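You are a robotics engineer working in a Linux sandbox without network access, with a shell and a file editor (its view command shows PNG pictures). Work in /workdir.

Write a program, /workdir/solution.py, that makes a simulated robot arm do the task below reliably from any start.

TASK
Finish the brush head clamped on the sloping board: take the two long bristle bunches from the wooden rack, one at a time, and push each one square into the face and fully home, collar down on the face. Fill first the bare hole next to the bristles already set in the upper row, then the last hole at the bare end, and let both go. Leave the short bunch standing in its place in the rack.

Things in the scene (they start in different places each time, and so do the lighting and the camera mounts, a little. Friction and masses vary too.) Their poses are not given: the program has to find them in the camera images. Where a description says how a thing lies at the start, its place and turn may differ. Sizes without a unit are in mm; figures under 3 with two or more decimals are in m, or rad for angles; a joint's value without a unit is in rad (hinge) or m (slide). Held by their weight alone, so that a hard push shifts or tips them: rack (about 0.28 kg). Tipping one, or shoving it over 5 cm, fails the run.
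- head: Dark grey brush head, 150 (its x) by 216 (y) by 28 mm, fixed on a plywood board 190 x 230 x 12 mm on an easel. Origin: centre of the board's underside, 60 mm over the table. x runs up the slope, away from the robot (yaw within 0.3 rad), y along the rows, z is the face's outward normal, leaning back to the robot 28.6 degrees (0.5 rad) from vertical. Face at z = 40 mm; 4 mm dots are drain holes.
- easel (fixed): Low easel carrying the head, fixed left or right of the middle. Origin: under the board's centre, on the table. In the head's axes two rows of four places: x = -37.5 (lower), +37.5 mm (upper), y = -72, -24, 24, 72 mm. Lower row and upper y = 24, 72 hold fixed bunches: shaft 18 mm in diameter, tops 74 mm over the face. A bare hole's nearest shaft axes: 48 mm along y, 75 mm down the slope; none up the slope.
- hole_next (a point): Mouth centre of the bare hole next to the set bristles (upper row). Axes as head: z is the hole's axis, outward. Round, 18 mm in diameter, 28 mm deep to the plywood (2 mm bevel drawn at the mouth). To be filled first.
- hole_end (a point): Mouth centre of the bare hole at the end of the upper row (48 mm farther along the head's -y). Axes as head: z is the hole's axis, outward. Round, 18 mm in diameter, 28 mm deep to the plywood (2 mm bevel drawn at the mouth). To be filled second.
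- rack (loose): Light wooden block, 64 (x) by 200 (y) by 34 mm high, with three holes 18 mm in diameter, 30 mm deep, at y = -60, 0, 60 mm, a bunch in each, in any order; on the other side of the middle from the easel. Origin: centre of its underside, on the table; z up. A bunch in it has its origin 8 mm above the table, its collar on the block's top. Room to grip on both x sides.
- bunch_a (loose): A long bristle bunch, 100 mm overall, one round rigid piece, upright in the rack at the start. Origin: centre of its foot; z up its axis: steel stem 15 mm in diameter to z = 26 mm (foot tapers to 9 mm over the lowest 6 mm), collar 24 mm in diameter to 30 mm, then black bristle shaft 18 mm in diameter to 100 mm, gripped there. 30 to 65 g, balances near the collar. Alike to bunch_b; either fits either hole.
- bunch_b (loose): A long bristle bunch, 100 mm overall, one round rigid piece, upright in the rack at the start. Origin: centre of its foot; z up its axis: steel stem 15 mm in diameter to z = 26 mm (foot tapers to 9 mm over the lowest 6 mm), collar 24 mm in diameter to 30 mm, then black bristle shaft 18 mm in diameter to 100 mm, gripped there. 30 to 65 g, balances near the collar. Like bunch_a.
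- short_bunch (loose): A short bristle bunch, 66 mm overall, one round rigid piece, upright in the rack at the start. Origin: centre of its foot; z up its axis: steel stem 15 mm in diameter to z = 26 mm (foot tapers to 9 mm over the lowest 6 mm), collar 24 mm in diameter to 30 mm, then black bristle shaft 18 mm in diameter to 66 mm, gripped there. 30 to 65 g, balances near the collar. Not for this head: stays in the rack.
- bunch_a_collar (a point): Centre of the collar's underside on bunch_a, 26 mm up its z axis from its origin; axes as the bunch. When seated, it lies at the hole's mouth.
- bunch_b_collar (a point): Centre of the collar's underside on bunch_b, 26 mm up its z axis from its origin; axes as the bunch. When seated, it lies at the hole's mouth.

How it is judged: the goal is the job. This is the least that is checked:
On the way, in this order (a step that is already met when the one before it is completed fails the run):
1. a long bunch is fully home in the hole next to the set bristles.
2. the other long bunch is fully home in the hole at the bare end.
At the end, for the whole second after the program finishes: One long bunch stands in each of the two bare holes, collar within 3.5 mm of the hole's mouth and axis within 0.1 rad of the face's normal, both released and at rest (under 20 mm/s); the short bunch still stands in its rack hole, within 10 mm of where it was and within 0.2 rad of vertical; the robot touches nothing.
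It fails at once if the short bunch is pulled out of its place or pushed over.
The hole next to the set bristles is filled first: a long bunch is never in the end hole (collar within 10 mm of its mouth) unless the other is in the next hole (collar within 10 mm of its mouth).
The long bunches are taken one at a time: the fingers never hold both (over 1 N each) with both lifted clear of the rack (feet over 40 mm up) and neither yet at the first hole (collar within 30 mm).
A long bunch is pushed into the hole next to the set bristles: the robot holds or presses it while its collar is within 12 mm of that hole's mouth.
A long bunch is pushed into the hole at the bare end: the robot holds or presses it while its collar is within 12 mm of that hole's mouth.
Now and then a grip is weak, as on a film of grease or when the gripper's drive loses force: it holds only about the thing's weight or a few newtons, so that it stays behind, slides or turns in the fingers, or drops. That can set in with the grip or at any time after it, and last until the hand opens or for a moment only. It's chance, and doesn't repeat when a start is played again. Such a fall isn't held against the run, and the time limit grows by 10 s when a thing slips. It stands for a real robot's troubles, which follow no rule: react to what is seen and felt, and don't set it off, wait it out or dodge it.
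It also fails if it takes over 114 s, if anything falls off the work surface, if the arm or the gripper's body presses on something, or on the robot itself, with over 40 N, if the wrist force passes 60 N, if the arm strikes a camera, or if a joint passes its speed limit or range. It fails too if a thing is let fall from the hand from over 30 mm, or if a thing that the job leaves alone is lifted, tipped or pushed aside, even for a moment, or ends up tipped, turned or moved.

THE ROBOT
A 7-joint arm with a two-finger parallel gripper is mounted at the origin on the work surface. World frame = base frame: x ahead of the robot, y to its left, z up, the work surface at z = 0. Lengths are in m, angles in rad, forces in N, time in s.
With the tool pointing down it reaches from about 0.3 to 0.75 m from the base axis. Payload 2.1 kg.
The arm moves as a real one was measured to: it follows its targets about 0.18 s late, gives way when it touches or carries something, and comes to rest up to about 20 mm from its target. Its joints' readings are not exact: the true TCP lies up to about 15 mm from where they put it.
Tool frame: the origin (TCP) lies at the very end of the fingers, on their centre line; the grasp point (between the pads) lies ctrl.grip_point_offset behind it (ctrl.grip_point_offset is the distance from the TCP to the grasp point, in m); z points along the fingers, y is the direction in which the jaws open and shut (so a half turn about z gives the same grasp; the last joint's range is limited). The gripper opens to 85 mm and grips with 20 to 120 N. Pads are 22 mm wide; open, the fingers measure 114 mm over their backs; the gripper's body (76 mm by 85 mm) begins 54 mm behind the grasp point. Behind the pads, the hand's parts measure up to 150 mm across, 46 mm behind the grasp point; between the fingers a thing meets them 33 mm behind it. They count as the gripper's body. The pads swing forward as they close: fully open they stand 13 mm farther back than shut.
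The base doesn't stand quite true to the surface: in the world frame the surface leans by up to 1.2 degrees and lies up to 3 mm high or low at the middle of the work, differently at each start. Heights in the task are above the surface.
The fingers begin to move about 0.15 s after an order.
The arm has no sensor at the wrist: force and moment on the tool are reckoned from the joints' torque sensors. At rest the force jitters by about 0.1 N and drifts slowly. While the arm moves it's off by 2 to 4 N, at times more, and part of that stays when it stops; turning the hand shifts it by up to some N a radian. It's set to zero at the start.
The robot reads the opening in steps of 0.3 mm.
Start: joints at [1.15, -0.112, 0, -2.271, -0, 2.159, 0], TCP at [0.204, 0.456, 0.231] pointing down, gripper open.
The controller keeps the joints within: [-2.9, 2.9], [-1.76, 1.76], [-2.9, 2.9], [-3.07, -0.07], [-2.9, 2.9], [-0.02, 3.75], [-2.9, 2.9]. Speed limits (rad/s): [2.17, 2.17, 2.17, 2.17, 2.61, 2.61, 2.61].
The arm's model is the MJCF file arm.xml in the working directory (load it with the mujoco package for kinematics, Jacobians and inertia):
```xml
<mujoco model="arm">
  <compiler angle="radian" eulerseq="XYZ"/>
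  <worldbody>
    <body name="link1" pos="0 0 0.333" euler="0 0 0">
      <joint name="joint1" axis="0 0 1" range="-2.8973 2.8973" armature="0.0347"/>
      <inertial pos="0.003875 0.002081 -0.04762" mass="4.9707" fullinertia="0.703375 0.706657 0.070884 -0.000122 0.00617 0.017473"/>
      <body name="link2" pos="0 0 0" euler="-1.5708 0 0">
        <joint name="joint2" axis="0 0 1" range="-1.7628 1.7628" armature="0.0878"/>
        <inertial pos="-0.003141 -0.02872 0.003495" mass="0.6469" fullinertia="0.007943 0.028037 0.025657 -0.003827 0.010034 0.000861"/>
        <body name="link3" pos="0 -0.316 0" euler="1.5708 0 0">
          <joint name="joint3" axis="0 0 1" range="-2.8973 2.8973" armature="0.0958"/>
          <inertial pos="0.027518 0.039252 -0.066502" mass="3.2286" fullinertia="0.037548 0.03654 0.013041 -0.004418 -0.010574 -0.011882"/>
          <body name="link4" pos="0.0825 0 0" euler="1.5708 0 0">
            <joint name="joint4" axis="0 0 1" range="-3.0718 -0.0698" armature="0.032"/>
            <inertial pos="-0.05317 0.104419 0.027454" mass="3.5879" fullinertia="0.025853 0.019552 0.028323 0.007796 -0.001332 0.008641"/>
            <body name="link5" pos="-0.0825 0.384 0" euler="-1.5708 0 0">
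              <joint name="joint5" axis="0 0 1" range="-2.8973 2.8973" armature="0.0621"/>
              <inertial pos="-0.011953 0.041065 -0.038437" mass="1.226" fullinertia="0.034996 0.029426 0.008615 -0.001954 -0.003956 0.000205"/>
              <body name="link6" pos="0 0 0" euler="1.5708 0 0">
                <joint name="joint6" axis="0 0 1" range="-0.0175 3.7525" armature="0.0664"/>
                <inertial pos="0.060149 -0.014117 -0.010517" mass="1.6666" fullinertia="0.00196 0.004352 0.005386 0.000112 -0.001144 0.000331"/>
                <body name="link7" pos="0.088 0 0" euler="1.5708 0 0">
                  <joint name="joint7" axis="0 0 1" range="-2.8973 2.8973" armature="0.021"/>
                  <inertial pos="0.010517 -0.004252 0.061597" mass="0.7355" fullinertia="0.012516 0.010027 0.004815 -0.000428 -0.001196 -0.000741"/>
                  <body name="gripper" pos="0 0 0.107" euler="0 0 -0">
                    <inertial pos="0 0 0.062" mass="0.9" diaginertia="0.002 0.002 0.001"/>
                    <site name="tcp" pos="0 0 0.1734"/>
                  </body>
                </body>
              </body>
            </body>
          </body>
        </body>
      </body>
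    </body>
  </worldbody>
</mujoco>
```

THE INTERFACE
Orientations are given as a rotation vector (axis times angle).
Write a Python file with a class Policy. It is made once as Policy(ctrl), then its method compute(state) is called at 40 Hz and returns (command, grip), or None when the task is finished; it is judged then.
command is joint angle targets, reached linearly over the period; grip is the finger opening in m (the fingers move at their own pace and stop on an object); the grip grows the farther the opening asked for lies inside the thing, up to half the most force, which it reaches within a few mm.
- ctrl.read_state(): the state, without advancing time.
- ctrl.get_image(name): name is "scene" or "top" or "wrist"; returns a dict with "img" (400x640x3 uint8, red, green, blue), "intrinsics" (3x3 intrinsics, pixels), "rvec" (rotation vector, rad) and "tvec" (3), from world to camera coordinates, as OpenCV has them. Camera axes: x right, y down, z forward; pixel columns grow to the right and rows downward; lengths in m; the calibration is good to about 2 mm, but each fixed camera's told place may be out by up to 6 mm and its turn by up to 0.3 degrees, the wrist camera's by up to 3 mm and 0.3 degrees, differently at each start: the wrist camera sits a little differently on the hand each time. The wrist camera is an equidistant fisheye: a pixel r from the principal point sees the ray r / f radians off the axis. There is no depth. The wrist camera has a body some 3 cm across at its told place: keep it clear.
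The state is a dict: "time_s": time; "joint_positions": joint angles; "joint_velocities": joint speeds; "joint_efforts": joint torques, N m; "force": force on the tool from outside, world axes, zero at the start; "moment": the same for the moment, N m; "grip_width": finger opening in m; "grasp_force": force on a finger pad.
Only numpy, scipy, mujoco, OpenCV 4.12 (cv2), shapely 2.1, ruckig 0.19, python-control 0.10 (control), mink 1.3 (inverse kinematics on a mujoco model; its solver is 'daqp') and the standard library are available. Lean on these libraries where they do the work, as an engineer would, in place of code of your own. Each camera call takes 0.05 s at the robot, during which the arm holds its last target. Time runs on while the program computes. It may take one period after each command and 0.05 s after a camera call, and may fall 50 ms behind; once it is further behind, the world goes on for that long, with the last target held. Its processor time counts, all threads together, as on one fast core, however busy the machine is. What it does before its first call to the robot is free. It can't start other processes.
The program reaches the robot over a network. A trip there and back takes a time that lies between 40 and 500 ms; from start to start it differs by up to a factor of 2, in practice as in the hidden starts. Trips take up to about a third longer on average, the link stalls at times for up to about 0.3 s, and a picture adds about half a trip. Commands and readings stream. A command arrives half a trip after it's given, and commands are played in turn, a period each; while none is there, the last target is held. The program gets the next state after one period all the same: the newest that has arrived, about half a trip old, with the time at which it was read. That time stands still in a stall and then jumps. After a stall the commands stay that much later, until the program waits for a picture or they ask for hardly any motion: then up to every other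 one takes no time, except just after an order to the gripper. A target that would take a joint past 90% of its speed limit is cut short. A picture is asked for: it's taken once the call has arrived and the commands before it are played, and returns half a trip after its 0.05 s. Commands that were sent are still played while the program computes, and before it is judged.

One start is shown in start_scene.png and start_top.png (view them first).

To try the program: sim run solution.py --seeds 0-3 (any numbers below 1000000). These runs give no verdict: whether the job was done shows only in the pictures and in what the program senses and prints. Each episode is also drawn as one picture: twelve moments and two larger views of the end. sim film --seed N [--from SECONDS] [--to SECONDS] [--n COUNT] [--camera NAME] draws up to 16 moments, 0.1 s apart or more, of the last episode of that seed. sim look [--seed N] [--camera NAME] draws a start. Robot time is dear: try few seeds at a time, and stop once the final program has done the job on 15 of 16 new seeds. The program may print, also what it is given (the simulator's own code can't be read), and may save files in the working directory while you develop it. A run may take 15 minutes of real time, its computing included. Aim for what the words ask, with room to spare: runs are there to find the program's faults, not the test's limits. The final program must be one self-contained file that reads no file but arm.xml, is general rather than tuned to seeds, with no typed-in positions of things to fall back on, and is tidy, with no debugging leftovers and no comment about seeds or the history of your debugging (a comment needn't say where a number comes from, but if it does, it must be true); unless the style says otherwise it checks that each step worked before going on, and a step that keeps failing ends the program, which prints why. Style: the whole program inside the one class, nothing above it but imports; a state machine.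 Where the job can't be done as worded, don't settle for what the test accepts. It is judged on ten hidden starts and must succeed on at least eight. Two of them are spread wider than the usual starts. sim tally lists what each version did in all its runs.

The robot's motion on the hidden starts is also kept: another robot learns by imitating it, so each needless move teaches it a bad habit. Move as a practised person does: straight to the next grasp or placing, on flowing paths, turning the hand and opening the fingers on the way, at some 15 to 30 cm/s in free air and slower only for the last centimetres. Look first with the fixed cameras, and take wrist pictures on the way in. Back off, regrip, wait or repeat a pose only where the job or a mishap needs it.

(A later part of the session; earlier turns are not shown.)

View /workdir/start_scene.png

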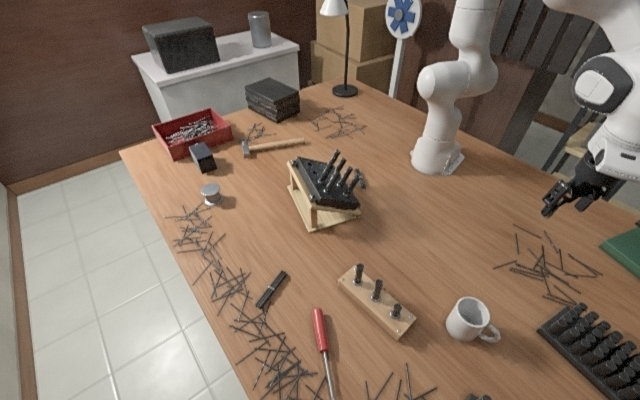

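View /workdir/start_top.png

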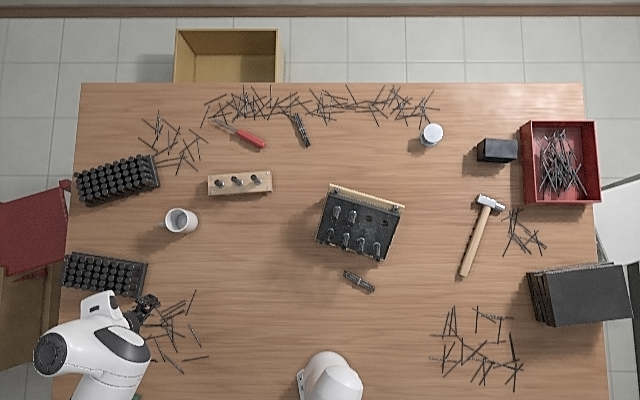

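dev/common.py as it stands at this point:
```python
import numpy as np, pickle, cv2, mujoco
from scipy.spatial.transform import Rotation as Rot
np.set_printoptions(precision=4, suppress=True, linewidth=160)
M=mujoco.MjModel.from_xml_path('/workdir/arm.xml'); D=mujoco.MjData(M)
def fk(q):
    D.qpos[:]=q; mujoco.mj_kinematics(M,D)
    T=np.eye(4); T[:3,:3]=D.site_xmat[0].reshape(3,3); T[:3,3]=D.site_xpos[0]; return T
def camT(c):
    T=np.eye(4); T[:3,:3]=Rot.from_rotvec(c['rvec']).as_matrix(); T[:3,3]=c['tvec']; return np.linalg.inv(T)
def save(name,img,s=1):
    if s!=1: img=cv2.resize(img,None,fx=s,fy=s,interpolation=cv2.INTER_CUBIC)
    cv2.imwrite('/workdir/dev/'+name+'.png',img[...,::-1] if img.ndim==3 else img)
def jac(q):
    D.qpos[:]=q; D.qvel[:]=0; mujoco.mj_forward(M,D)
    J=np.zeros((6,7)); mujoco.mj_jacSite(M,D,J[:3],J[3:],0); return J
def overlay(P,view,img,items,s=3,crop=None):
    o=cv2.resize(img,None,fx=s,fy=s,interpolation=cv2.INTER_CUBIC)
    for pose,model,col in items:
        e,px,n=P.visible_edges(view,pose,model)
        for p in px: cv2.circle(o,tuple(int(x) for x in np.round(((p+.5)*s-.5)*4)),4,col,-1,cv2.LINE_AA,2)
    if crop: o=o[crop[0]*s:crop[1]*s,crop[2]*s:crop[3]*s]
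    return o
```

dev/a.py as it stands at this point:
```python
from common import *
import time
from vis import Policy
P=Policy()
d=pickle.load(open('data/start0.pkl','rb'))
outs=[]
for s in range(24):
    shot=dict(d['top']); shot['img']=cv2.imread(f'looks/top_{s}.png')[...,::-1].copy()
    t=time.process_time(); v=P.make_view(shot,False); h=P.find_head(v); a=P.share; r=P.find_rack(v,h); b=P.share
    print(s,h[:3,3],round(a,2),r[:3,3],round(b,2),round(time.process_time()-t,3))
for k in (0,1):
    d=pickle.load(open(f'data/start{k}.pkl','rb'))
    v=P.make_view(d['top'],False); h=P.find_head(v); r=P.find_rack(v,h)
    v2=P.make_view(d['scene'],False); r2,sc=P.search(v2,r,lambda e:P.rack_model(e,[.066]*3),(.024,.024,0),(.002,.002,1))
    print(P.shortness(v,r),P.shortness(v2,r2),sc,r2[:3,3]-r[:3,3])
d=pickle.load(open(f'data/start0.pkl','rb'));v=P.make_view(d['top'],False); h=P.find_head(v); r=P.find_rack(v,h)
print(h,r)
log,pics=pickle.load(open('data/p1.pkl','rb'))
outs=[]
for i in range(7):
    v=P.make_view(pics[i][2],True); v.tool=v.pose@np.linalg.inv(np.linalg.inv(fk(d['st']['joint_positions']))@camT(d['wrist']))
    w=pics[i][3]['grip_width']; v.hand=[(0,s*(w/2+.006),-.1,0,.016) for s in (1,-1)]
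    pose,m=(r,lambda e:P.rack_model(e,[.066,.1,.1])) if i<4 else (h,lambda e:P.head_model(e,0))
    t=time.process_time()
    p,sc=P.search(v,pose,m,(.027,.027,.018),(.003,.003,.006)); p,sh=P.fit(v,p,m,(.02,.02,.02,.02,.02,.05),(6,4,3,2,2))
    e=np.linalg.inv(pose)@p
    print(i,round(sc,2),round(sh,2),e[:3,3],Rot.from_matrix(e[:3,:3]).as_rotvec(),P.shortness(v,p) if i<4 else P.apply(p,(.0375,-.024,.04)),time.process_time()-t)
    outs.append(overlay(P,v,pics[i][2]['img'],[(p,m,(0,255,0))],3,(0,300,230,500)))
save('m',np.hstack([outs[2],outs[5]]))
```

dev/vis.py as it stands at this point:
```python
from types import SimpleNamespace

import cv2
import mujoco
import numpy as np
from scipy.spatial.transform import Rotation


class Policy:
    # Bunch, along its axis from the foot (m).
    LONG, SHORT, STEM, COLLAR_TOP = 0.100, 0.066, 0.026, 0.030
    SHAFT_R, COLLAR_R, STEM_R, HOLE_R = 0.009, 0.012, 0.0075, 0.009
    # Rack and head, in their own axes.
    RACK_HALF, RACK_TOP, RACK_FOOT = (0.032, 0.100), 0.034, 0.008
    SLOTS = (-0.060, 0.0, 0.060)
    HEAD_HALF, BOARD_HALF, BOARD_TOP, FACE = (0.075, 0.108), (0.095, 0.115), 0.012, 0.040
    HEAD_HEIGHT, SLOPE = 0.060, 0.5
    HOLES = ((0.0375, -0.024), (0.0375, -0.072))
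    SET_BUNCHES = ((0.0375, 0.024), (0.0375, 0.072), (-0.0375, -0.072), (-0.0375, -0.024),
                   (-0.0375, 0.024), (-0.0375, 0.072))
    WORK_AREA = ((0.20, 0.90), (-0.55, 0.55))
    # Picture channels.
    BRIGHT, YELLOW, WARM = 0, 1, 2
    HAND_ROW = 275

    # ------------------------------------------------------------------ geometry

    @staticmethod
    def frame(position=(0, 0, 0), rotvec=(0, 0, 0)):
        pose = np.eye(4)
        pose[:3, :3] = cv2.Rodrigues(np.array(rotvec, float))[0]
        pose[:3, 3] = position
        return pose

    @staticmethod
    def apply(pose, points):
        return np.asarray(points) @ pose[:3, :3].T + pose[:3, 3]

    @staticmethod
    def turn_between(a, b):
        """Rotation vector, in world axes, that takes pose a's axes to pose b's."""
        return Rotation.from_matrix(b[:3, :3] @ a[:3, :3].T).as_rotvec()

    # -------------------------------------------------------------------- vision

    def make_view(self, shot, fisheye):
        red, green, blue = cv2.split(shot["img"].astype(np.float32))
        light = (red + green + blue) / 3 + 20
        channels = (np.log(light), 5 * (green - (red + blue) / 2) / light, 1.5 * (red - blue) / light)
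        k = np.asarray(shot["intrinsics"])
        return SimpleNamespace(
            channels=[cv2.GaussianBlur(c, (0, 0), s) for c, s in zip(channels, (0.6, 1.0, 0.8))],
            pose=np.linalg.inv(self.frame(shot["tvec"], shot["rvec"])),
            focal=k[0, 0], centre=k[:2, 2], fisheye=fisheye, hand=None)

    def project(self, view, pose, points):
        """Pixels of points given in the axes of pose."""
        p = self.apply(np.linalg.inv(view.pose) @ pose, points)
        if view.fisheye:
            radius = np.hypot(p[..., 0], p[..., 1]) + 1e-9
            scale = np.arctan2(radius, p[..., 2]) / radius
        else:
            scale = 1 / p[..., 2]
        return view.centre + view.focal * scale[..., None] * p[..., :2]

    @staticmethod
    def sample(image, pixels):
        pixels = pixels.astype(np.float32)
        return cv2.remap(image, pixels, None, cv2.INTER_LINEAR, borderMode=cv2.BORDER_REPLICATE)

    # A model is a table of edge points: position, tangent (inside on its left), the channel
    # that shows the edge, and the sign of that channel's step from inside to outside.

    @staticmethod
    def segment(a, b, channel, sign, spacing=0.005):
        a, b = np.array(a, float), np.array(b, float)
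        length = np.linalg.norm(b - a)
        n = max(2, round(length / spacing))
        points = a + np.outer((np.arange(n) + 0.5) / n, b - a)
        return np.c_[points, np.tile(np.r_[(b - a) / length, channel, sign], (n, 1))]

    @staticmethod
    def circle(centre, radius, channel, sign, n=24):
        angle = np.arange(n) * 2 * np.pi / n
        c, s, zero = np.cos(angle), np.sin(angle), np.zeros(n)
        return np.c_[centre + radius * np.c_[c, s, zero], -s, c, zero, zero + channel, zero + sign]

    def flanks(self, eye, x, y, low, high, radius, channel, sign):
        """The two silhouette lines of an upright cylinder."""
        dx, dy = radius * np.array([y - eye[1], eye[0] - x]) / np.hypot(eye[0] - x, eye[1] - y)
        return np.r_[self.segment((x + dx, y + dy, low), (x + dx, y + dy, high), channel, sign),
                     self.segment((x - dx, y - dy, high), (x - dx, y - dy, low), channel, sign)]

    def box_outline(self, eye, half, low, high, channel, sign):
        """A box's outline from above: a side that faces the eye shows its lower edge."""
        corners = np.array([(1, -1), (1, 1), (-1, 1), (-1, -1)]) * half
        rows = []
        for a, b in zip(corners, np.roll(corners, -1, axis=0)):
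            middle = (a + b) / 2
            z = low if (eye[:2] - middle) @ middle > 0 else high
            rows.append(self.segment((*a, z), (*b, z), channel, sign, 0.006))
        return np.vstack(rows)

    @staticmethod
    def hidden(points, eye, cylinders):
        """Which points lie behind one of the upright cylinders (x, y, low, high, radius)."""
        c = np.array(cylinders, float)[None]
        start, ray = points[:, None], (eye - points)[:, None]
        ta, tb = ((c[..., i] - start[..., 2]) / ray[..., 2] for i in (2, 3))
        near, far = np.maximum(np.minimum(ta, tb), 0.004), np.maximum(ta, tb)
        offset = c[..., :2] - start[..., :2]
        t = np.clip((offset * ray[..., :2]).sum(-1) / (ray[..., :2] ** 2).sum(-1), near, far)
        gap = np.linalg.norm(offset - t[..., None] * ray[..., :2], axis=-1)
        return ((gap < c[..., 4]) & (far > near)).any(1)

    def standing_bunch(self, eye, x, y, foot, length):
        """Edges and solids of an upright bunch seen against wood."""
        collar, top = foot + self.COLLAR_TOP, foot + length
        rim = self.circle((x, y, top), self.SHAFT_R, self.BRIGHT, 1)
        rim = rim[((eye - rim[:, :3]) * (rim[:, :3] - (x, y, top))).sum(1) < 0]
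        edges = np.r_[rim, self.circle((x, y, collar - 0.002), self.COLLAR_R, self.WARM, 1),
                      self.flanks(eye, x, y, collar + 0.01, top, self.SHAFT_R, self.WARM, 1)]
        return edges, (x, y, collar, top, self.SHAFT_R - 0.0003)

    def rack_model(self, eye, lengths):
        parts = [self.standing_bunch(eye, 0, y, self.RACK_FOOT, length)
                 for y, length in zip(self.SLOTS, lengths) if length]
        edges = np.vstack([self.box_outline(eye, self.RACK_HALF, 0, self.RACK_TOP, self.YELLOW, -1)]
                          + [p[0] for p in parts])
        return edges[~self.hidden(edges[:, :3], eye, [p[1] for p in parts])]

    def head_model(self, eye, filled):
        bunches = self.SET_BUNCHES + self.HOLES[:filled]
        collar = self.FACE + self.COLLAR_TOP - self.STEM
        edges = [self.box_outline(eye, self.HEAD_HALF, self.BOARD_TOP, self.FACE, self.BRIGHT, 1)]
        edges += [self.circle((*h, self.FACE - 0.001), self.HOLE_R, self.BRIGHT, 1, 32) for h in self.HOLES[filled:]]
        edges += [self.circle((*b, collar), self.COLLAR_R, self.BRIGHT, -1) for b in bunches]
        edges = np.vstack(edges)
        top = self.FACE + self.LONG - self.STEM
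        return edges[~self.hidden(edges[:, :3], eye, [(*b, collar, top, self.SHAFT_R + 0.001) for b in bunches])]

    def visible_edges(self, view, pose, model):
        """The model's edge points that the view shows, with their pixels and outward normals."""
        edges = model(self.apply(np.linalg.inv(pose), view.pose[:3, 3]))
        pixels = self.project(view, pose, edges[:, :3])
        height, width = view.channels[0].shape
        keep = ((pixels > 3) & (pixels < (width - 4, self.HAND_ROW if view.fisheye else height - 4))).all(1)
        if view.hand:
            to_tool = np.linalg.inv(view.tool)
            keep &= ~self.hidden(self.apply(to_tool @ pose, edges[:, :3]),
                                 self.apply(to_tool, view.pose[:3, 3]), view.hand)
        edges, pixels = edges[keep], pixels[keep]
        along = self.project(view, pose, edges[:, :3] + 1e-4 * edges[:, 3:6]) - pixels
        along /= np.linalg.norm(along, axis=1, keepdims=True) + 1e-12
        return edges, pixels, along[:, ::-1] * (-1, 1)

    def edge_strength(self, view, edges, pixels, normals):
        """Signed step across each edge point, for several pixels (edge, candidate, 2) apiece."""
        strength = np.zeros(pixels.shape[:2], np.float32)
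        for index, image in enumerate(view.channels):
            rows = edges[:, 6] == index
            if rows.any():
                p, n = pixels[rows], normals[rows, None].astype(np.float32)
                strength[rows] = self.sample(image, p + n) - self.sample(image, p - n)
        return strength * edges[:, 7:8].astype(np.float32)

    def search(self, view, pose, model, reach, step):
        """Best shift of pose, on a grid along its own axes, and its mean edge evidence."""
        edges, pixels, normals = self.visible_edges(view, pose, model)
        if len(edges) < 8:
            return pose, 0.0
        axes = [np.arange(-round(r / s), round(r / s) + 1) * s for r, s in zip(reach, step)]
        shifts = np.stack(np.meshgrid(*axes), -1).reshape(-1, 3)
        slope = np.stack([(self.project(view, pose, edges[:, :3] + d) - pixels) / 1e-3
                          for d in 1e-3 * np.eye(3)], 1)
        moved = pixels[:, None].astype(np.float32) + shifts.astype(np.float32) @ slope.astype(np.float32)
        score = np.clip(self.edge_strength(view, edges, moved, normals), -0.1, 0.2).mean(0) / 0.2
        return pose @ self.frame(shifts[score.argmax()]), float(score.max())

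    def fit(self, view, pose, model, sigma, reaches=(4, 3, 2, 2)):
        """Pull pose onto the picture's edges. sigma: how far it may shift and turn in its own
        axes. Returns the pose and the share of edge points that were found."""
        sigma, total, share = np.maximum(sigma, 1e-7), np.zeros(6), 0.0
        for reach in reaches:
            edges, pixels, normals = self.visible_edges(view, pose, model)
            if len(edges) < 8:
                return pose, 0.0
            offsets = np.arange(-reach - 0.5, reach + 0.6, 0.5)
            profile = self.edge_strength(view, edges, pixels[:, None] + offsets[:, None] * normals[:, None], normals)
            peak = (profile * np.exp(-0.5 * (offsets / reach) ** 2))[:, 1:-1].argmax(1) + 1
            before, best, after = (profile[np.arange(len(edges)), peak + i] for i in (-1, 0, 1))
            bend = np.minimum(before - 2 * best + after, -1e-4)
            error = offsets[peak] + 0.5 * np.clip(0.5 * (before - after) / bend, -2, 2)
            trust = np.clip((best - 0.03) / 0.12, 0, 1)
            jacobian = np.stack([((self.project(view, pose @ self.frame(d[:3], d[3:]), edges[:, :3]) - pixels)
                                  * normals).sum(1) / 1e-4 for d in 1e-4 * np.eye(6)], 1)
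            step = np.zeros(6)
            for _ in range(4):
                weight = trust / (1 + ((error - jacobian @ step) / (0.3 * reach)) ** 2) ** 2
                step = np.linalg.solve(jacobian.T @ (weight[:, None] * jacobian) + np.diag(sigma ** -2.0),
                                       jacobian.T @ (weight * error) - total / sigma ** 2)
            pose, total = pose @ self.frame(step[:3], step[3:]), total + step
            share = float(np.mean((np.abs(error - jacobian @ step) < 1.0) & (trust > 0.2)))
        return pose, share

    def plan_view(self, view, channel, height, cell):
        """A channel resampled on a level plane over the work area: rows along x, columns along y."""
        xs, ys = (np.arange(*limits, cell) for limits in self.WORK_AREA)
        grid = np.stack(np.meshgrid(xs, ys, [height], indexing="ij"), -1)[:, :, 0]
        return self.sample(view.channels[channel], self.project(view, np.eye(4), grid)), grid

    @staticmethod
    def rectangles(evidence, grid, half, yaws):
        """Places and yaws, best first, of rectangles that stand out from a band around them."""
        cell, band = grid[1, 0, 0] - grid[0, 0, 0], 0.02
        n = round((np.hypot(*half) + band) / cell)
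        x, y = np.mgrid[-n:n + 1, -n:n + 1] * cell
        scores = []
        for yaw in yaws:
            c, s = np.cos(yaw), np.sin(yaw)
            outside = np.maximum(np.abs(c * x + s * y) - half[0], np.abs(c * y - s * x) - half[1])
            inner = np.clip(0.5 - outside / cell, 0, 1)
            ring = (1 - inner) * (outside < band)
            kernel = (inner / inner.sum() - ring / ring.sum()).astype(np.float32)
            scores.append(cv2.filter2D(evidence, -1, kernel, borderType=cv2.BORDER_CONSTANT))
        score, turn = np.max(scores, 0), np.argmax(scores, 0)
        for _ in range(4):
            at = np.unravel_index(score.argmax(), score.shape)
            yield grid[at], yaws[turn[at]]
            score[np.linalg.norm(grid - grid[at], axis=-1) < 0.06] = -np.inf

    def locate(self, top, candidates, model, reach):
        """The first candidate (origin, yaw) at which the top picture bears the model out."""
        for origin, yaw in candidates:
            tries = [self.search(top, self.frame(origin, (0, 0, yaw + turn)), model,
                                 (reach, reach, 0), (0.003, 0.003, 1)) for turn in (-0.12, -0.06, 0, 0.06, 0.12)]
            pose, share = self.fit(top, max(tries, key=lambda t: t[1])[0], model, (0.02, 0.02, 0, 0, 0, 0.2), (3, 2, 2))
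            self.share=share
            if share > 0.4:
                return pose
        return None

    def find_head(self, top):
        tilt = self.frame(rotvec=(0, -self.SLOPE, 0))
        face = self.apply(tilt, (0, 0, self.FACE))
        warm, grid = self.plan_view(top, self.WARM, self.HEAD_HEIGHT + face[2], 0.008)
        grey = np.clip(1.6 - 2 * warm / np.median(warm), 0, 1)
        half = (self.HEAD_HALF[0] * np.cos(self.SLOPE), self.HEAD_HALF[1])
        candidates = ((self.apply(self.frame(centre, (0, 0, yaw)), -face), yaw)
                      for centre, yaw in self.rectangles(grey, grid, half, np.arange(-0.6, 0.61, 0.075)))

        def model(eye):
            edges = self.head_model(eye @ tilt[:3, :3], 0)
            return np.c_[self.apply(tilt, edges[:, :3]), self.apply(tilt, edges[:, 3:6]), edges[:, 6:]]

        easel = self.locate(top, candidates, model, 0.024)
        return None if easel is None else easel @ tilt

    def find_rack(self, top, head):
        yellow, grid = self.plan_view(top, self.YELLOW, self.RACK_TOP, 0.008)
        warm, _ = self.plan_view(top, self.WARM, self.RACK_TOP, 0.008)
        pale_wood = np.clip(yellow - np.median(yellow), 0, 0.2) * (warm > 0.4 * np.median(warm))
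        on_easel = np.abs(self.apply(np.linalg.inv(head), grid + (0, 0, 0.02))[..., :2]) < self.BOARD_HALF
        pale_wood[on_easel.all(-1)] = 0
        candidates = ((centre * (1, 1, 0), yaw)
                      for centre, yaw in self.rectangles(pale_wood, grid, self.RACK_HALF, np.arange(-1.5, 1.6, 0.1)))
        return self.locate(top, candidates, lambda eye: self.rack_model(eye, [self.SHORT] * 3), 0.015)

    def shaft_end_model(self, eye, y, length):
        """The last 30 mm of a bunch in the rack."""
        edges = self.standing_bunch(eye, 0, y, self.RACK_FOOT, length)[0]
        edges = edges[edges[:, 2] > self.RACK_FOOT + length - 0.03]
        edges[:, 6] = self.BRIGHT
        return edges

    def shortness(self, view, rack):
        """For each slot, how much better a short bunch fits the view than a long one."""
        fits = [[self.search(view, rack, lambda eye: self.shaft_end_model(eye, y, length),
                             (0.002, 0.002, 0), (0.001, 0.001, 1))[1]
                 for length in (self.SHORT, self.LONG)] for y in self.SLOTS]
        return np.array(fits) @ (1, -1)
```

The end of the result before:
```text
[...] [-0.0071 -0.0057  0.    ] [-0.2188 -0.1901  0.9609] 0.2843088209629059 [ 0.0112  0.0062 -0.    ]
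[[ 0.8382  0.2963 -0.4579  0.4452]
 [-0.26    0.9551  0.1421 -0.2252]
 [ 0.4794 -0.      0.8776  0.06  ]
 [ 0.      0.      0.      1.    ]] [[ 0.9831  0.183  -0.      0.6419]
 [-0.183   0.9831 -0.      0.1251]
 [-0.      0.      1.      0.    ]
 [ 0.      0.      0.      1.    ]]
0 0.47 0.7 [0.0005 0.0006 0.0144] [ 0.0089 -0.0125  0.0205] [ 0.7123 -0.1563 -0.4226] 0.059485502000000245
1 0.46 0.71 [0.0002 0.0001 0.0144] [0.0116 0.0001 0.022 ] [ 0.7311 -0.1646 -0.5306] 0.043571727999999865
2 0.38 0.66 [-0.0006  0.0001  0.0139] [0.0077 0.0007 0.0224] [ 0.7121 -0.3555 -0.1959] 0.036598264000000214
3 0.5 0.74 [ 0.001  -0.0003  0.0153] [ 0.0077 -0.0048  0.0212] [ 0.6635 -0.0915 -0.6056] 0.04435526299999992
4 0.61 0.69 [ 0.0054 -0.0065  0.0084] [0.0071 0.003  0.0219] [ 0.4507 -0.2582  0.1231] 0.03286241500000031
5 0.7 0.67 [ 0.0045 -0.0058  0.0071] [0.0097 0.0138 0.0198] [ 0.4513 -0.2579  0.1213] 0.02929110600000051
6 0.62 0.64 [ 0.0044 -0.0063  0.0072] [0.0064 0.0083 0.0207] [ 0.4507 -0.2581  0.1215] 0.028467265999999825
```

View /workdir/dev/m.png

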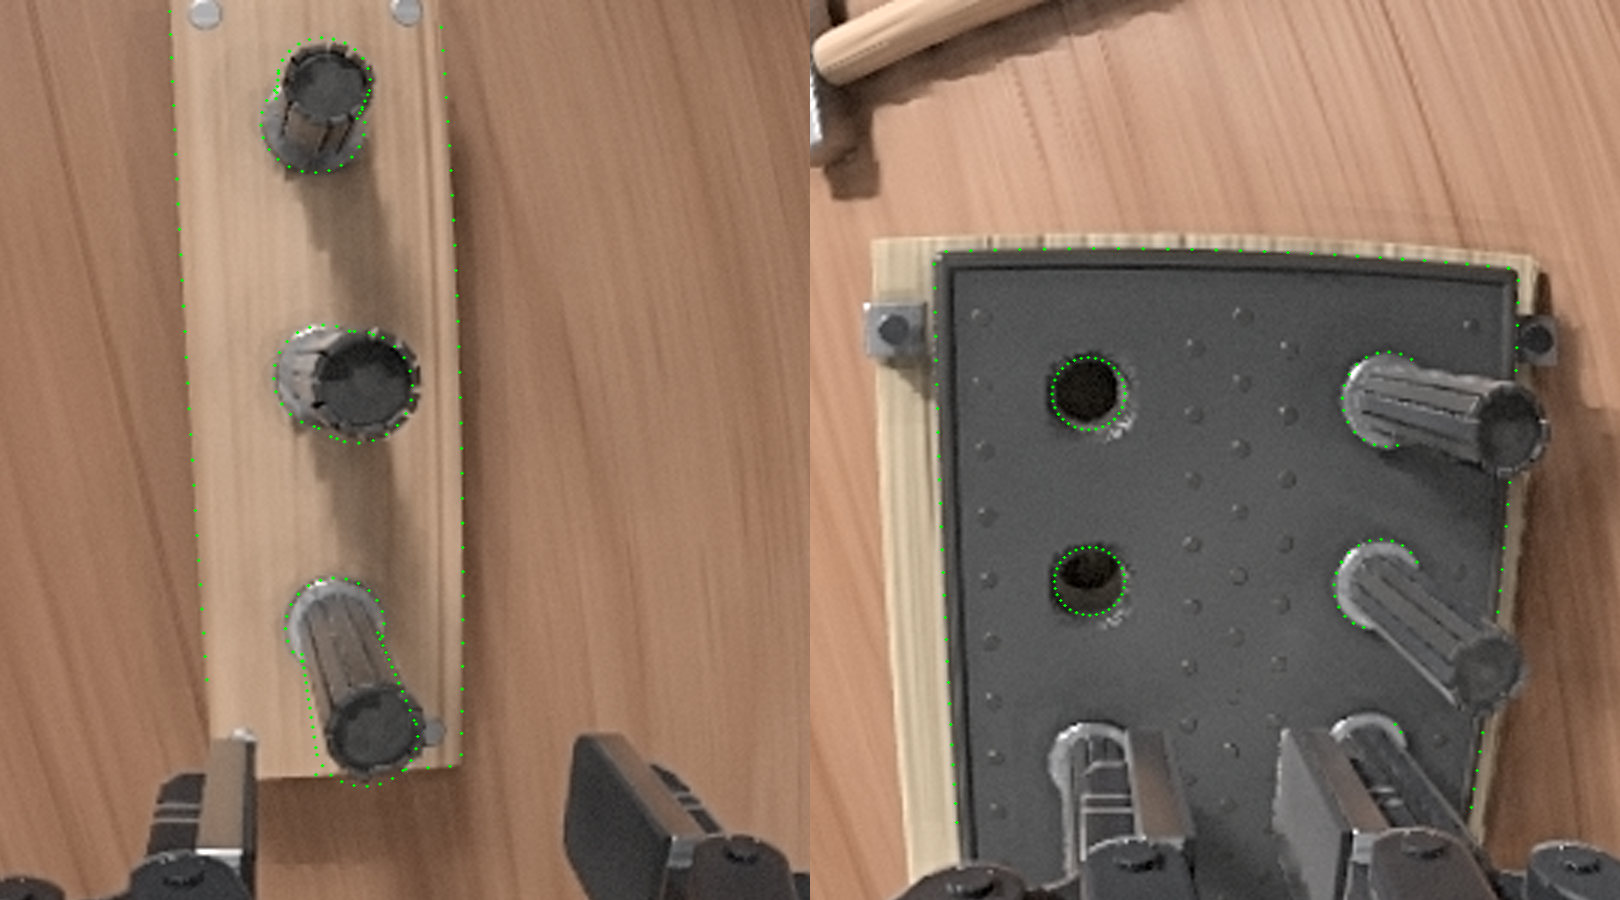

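```bash
cd /workdir/dev; cat > a.py <<'E'
from common import *
from vis import Policy
P=Policy()
d=pickle.load(open(f'data/start0.pkl','rb')); d1=pickle.load(open(f'data/start1.pkl','rb'))
mount=np.linalg.inv(fk(d['st']['joint_positions']))@camT(d['wrist']); print(mount)
log,pics=pickle.load(open('data/p1.pkl','rb'))
outs=[]
for shot,w in ((pics[1][2],.05),(pics[3][2],pics[3][3]['grip_width']),(d['wrist'],.0855),(d1['wrist'],.0855)):
    v=P.make_view(shot,True); v.tool=v.pose@np.linalg.inv(mount)
    z=np.sqrt(.057**2-(w/2-.0055)**2)-.0567
    def m(e):
        r=[]
        for s in (1,-1):
            y=s*w/2
            r+=[P.segment((-.011,y,z),(.011,y,z),0,1,.002),P.segment((-.011,y,z),(-.011,y+s*.007,z),0,1,.002),P.segment((-.011,y,z),(-.011,y,z-.0375),0,1,.002),P.segment((.011,y,z),(.011,y,z-.0375),0,1,.002)]
        return np.vstack(r)
    P.HAND_ROW=390
    outs.append(overlay(P,v,shot['img'],[(v.tool,m,(0,255,0))],5,(225,335,225,525)))
save('m',np.vstack(outs))
E
OMP_NUM_THREADS=1 python a.py
```

View /workdir/dev/m.png

```text
[[-0.0005  0.9637  0.267  -0.0679]
 [-1.     -0.0005 -0.0001  0.022 ]
 [ 0.     -0.267   0.9637 -0.1429]
 [ 0.      0.      0.      1.    ]]
```

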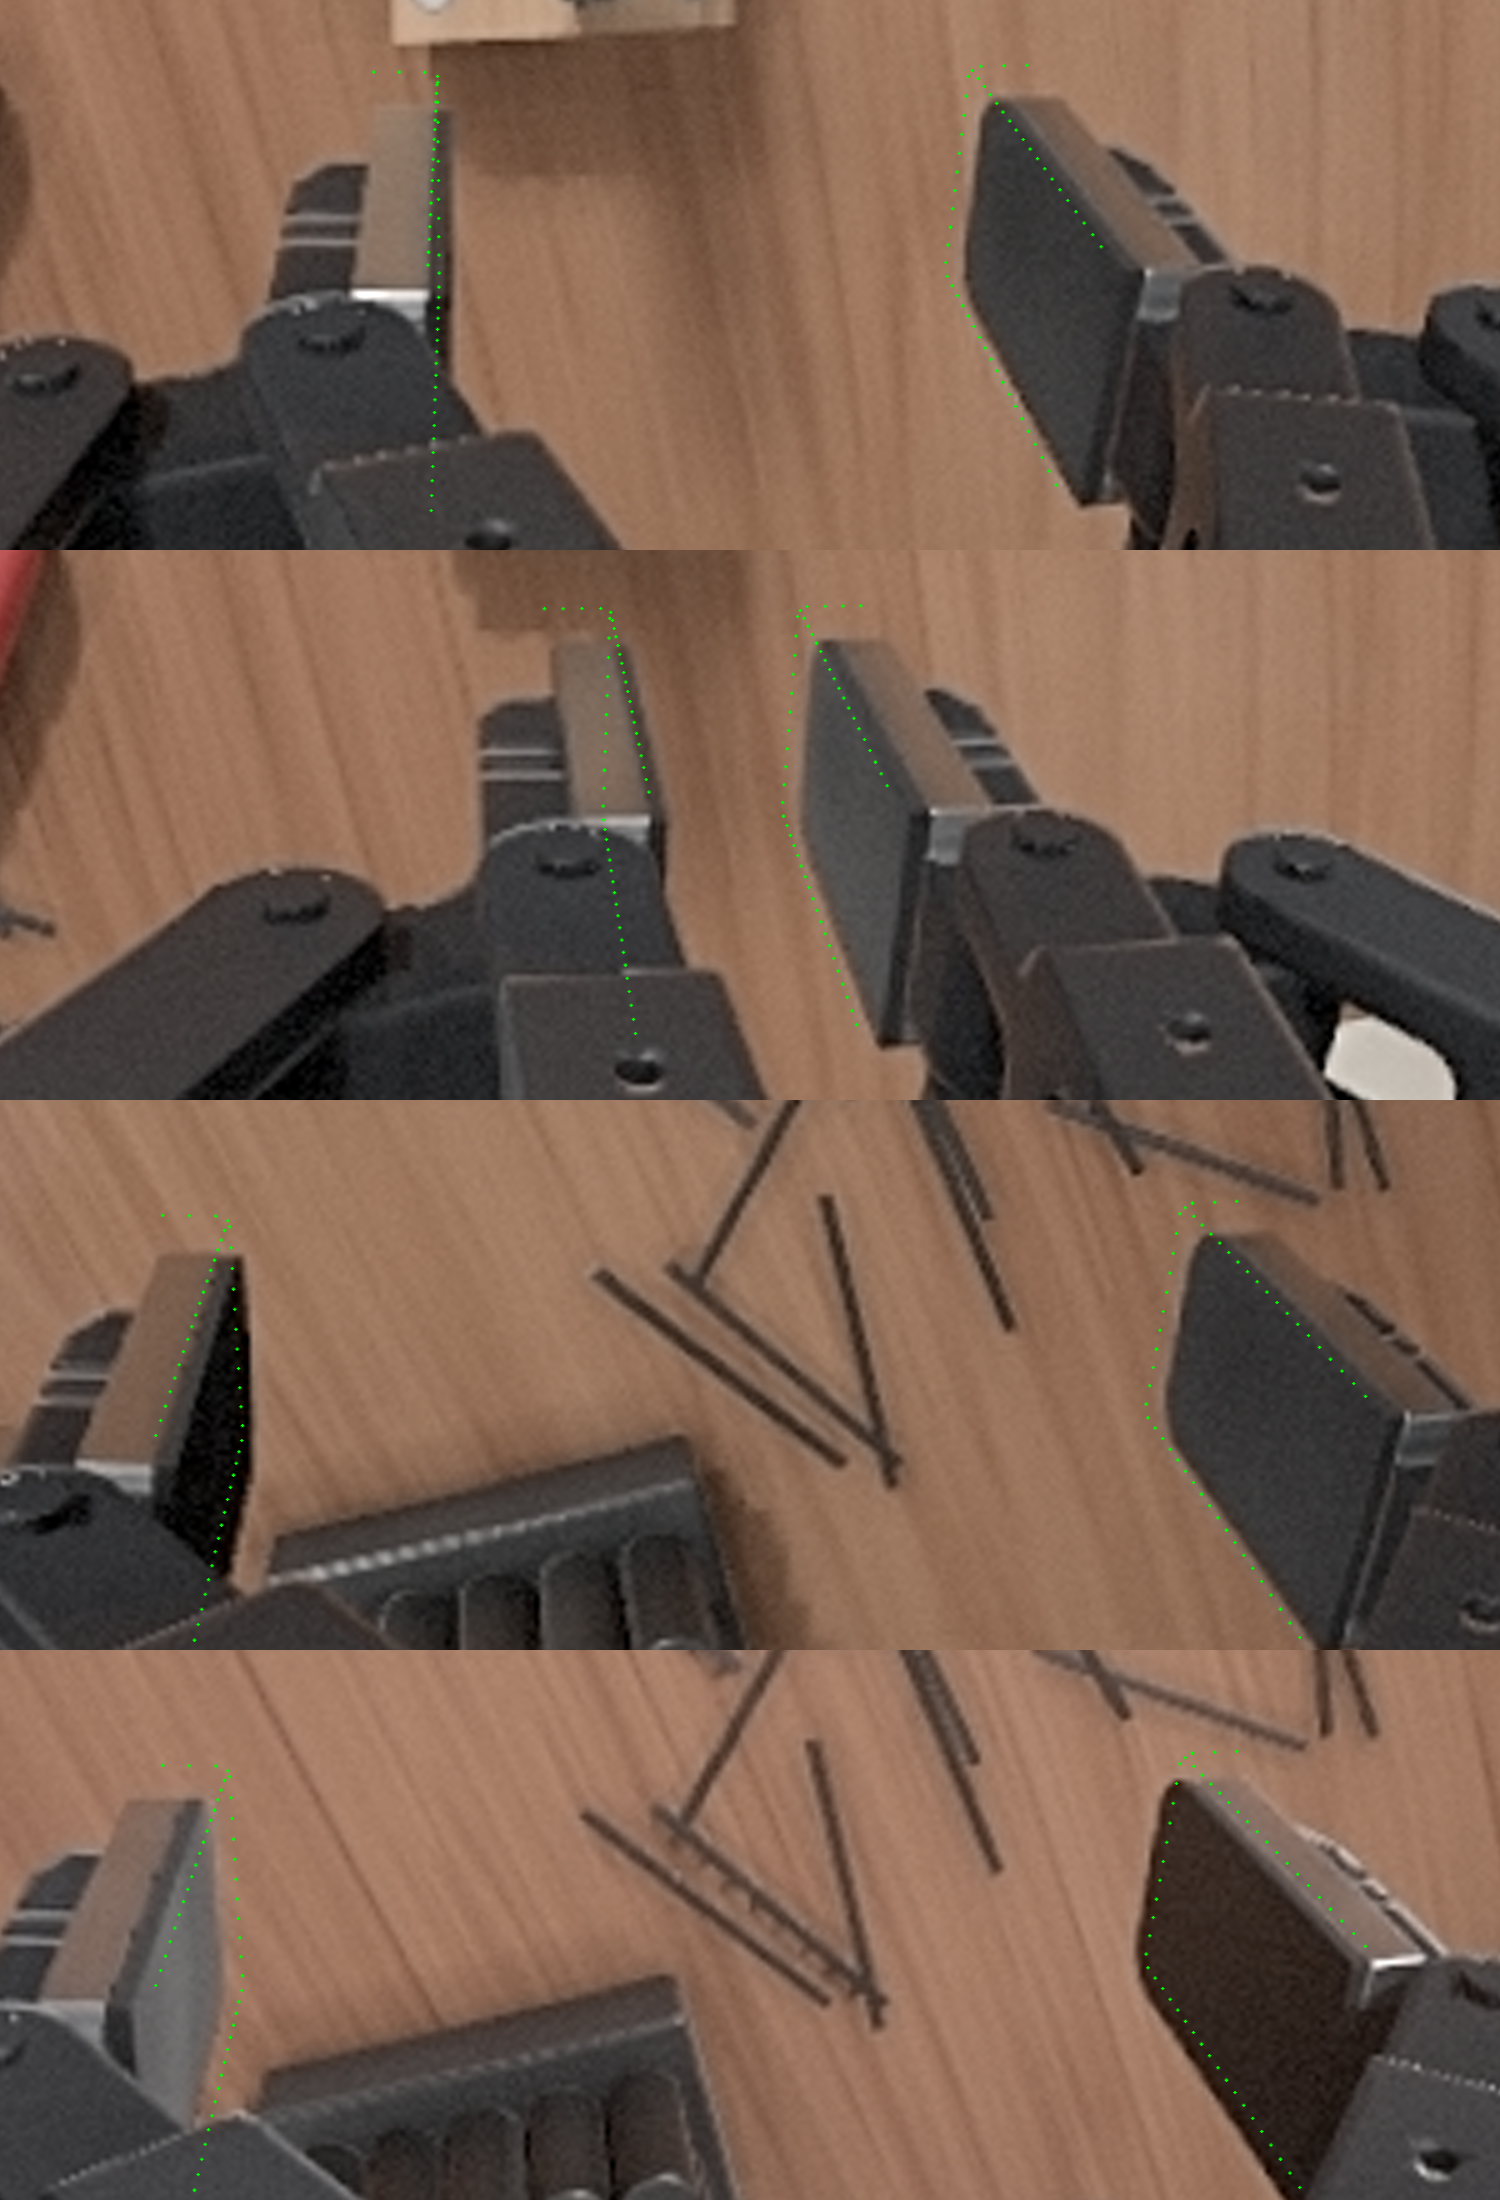

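```bash
cd /workdir/dev; cat > a.py <<'E'
from common import *
import mink,time
conf=mink.Configuration(M)
def ik(T,q,c3,n=60):
    task=mink.FrameTask('tcp','site',1.0,0.3,lm_damping=0.); post=mink.PostureTask(M,np.array([0,0,c3,0,0,0,0])+1e-4)
    post.set_target(np.array([0,0,0,-2,0,2,0.])); conf.update(q); T0=fk(q)
    rv=Rot.from_matrix(T[:3,:3]@T0[:3,:3].T).as_rotvec()
    for i in range(n+3):
        u=min(1,(i+1)/n); X=np.eye(4); X[:3,3]=T0[:3,3]*(1-u)+u*T[:3,3]; X[:3,:3]=Rot.from_rotvec(rv*u).as_matrix()@T0[:3,:3]
        task.set_target(mink.SE3.from_matrix(X))
        conf.integrate_inplace(mink.solve_ik(conf,[task,post],.025,'daqp',damping=1e-3),.025)
    return conf.q.copy()
q0=np.array([0,0,0,-2.2,0,2.2,-1.57])
for x,y,yaw in [(.42,-.3,.3),(.42,-.3,-.3),(.42,.3,.3),(.42,.3,-.3),(.42,-.12,.3),(.42,.1,-.3),(.65,-.3,.3),(.65,.3,-.3),(.36,.1,-.3),(.55,.15,0)]:
    R=Rot.from_euler('ZY',[yaw,-.5]).as_matrix(); T=np.eye(4); T[:3,:3]=R@np.array([[0,1,0],[1,0,0],[0,0,-1.]])
    for h in (.16,.07):
        T[:3,3]=np.array([x,y,.06])+R@[.0375,-.048,h]
        t=time.process_time(); q=ik(T,q0,.003); dt=time.process_time()-t
        J=jac(q); J[3:]*=.3
        print(x,y,yaw,h,q,np.linalg.svd(J)[1][-1].round(3),np.linalg.svd(np.delete(J,2,1))[1][-1].round(3),np.abs(fk(q)-T).max().round(5),round(dt,3))
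E
OMP_NUM_THREADS=1 python a.py
```

```text
0.42 -0.3 0.3 0.16 [ 0.3977 -0.3667 -1.274  -2.4111  0.1835  2.4867 -2.8973] 0.073 0.033 0.00028 0.016
0.42 -0.3 0.3 0.07 [ 0.9925 -0.3932 -1.8014 -2.4158  0.1798  2.7121 -2.8947] 0.08 0.019 0.00013 0.015
0.42 -0.3 -0.3 0.16 [-0.2542 -0.3959 -0.573  -2.7316  0.1222  2.8285 -2.2169] 0.079 0.054 8e-05 0.013
0.42 -0.3 -0.3 0.07 [-0.0901 -0.0188 -0.5689 -2.5777  0.9822  2.9488 -2.867 ] 0.039 0.039 0.00033 0.013
0.42 0.3 0.3 0.16 [ 0.2743 -0.4892  0.3583 -2.8614  0.03    2.8756 -1.264 ] 0.087 0.053 6e-05 0.013
0.42 0.3 0.3 0.07 [-0.1993 -0.1299  0.666  -2.748  -0.6052  3.1341 -0.7848] 0.02 0.014 0.00362 0.013
0.42 0.3 -0.3 0.16 [ 0.1542 -0.4694  0.6637 -2.6924 -0.2793  2.5321 -0.2615] 0.103 0.075 7e-05 0.014
0.42 0.3 -0.3 0.07 [ 0.044  -0.1494  0.6221 -2.6487 -0.8114  2.6918  0.1138] 0.068 0.066 5e-05 0.013
0.42 -0.12 0.3 0.16 [-0.0886 -0.5668 -0.5131 -2.8269  0.2322  2.64   -2.6339] 0.106 0.071 6e-05 0.013
0.42 -0.12 0.3 0.07 [ 0.3802 -0.2873 -0.8276 -2.7809  0.597   2.9139 -2.8973] 0.048 0.035 0.00153 0.013
0.42 0.1 -0.3 0.16 [ 0.0622 -0.8566  0.3145 -3.0668 -0.0998  2.6485 -0.8706] 0.117 0.071 4e-05 0.013
0.42 0.1 -0.3 0.07 [-0.3068 -0.4366  0.5103 -3.0227 -0.4231  3.0735 -0.6451] 0.05 0.023 0.00015 0.013
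0.65 -0.3 0.3 0.16 [-0.5754  0.3633 -0.0524 -1.7967  0.6151  2.3795 -2.8973] 0.109 0.108 0.00068 0.013
0.65 -0.3 0.3 0.07 [-0.607   0.5477  0.0556 -1.7249  0.6162  2.5179 -2.8973] 0.101 0.095 0.00017 0.016
0.65 0.3 -0.3 0.16 [ 0.3395  0.1593  0.1723 -2.0979 -0.6748  2.506  -0.2647] 0.104 0.103 0.0 0.014
0.65 0.3 -0.3 0.07 [ 0.4584  0.3647 -0.0243 -2.0201 -0.737   2.6553 -0.2199] 0.088 0.082 0.0 0.015
0.36 0.1 -0.3 0.16 [ 0.6519 -1.0537 -0.2602 -3.0718 -0.7495  2.2238 -0.3649] 0.111 0.091 0.03666 0.013
0.36 0.1 -0.3 0.07 [ 0.5365 -0.6222 -0.4688 -3.0718 -1.2751  2.669  -0.058 ] 0.066 0.066 0.0072 0.013
0.55 0.15 0 0.16 [ 0.0112 -0.2837  0.2001 -2.698  -0.2049  2.9042 -1.1661] 0.064 0.051 5e-05 0.014
0.55 0.15 0 0.07 [ 0.0802  0.0485  0.0151 -2.5504 -0.7794  3.0771 -0.7091] 0.027 0.027 0.00122 0.013
```

```bash
cd /workdir; time (for s in $(seq 24 119); do f=$(sim look --seed $s --camera top | sed 's/picture: //'); mv $f dev/looks/top_$s.png; done); cd dev; sed -i 's/5 \* (green - (red + blue) \/ 2)/8 * (green - (red + blue) \/ 2)/; s/np.median(yellow), 0, 0.2)/np.median(yellow), 0, 0.3)/' vis.py; cat > a.py <<'E'
from common import *
from vis import Policy
import matplotlib; matplotlib.use('Agg'); import matplotlib.pyplot as plt
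P=Policy()
d=pickle.load(open('data/start0.pkl','rb'))
R=[]
for s in range(120):
    shot=dict(d['top']); shot['img']=cv2.imread(f'looks/top_{s}.png')[...,::-1].copy()
    v=P.make_view(shot,False); h=P.find_head(v); a=P.share
    if h is None: print(s,'nohead',a); continue
    r=P.find_rack(v,h); b=P.share
    if r is None: print(s,'norack',b); continue
    R.append([s,*h[:2,3],np.arctan2(h[1,0],h[0,0]),a,*r[:2,3],np.arctan2(r[1,0],r[0,0]),b,np.hypot(*P.apply(h,(.0375,-.072 if h[1,3]>0 else -.024,.04))[:2])])
R=np.array(R); np.save('data/layouts.npy',R); print(R.min(0),R.max(0)); print(R[np.argsort(R[:,-1])[:6]]); print(R[np.argsort(R[:,4])[:4]]); print(R[np.argsort(R[:,8])[:4]])
print(R[np.argsort(-np.hypot(R[:,5],R[:,6]))[:4]]); print(R[np.argsort(-np.abs(R[:,7]))[:4]]);print(R[np.argsort(np.hypot(R[:,5]-R[:,1],R[:,6]-R[:,2]))[:4]])
E
OMP_NUM_THREADS=1 python a.py
```

```text
81 norack 0.2222222222222222
[ 0.      0.4125 -0.3383 -0.3215  0.4906  0.3811 -0.3416 -0.6112  0.4078  0.4299] [119.       0.6814   0.3285   0.2834   0.9483   0.6492   0.3344   0.7586   0.8204   0.7099]
[[79.      0.43    0.1266 -0.2346  0.8889  0.6169 -0.2905 -0.3734  0.4734  0.4299]
 [40.      0.4382  0.1079 -0.2699  0.8352  0.423  -0.1983 -0.2792  0.581   0.4336]
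 [67.      0.4232  0.1953 -0.1372  0.8141  0.4842 -0.3389 -0.5311  0.601   0.4441]
 [72.      0.4232  0.2312 -0.2654  0.7388  0.5302 -0.2404 -0.1022  0.5749  0.4465]
 [74.      0.4125  0.1929  0.0738  0.8556  0.6115 -0.1374  0.2812  0.6779  0.4485]
 [94.      0.427   0.2486 -0.3215  0.7068  0.5748 -0.0736  0.1068  0.7596  0.4528]]
[[65.      0.5185  0.2673 -0.1064  0.4906  0.4635 -0.0941  0.035   0.6512  0.5593]
 [22.      0.5917  0.3269  0.1809  0.4965  0.6126 -0.1399  0.4587  0.5962  0.67  ]
 [21.      0.4203 -0.2879 -0.2483  0.6045  0.5393  0.2062 -0.0094  0.601   0.5309]
 [23.      0.5011 -0.1172 -0.2786  0.6148  0.5147  0.1878  0.1519  0.7163  0.5278]]
[[27.      0.6814  0.2559 -0.1481  0.7626  0.6476 -0.3416 -0.4297  0.4078  0.7083]
 [73.      0.4456  0.1501  0.2592  0.8022  0.64   -0.3148 -0.4207  0.4183  0.4846]
 [31.      0.5853  0.1326 -0.0654  0.7745  0.5583 -0.3324 -0.4623  0.4589  0.5973]
 [79.      0.43    0.1266 -0.2346  0.8889  0.6169 -0.2905 -0.3734  0.4734  0.4299]]
[[27.      0.6814  0.2559 -0.1481  0.7626  0.6476 -0.3416 -0.4297  0.4078  0.7083]
 [73.      0.4456  0.1501  0.2592  0.8022  0.64   -0.3148 -0.4207  0.4183  0.4846]
 [82.      0.5503  0.2094  0.2547  0.7645  0.6374 -0.2678 -0.6112  0.534   0.5991]
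 [ 2.      0.5985 -0.1891 -0.2829  0.7279  0.6279  0.287  -0.3759  0.6715  0.6424]]
[[10.      0.6475 -0.1384 -0.2603  0.7411  0.4836  0.2199  0.7586  0.5817  0.6751]
 [76.      0.5303 -0.104   0.1118  0.855   0.4805  0.248   0.7441  0.57    0.561 ]
 [28.      0.638  -0.0884 -0.2944  0.7852  0.4855  0.155   0.6899  0.774   0.6544]
 [90.      0.4292 -0.0827 -0.0491  0.6531  0.5219  0.1668  0.6474  0.6346  0.4546]]
[[16.      0.5524  0.0812 -0.0776  0.7926  0.5169 -0.1581  0.6108  0.6986  0.5606]
 [53.      0.4699  0.1968  0.2647  0.9262  0.5442 -0.0396  0.219   0.7416  0.5187]
 [84.      0.5802 -0.0823  0.2036  0.739   0.5581  0.1744 -0.4899  0.6731  0.6073]
 [60.      0.4538  0.0909  0.2518  0.7621  0.4705 -0.1666  0.5107  0.5762  0.4856]]

real	4m7.419s
user	0m3.085s
sys	0m0.813s
```

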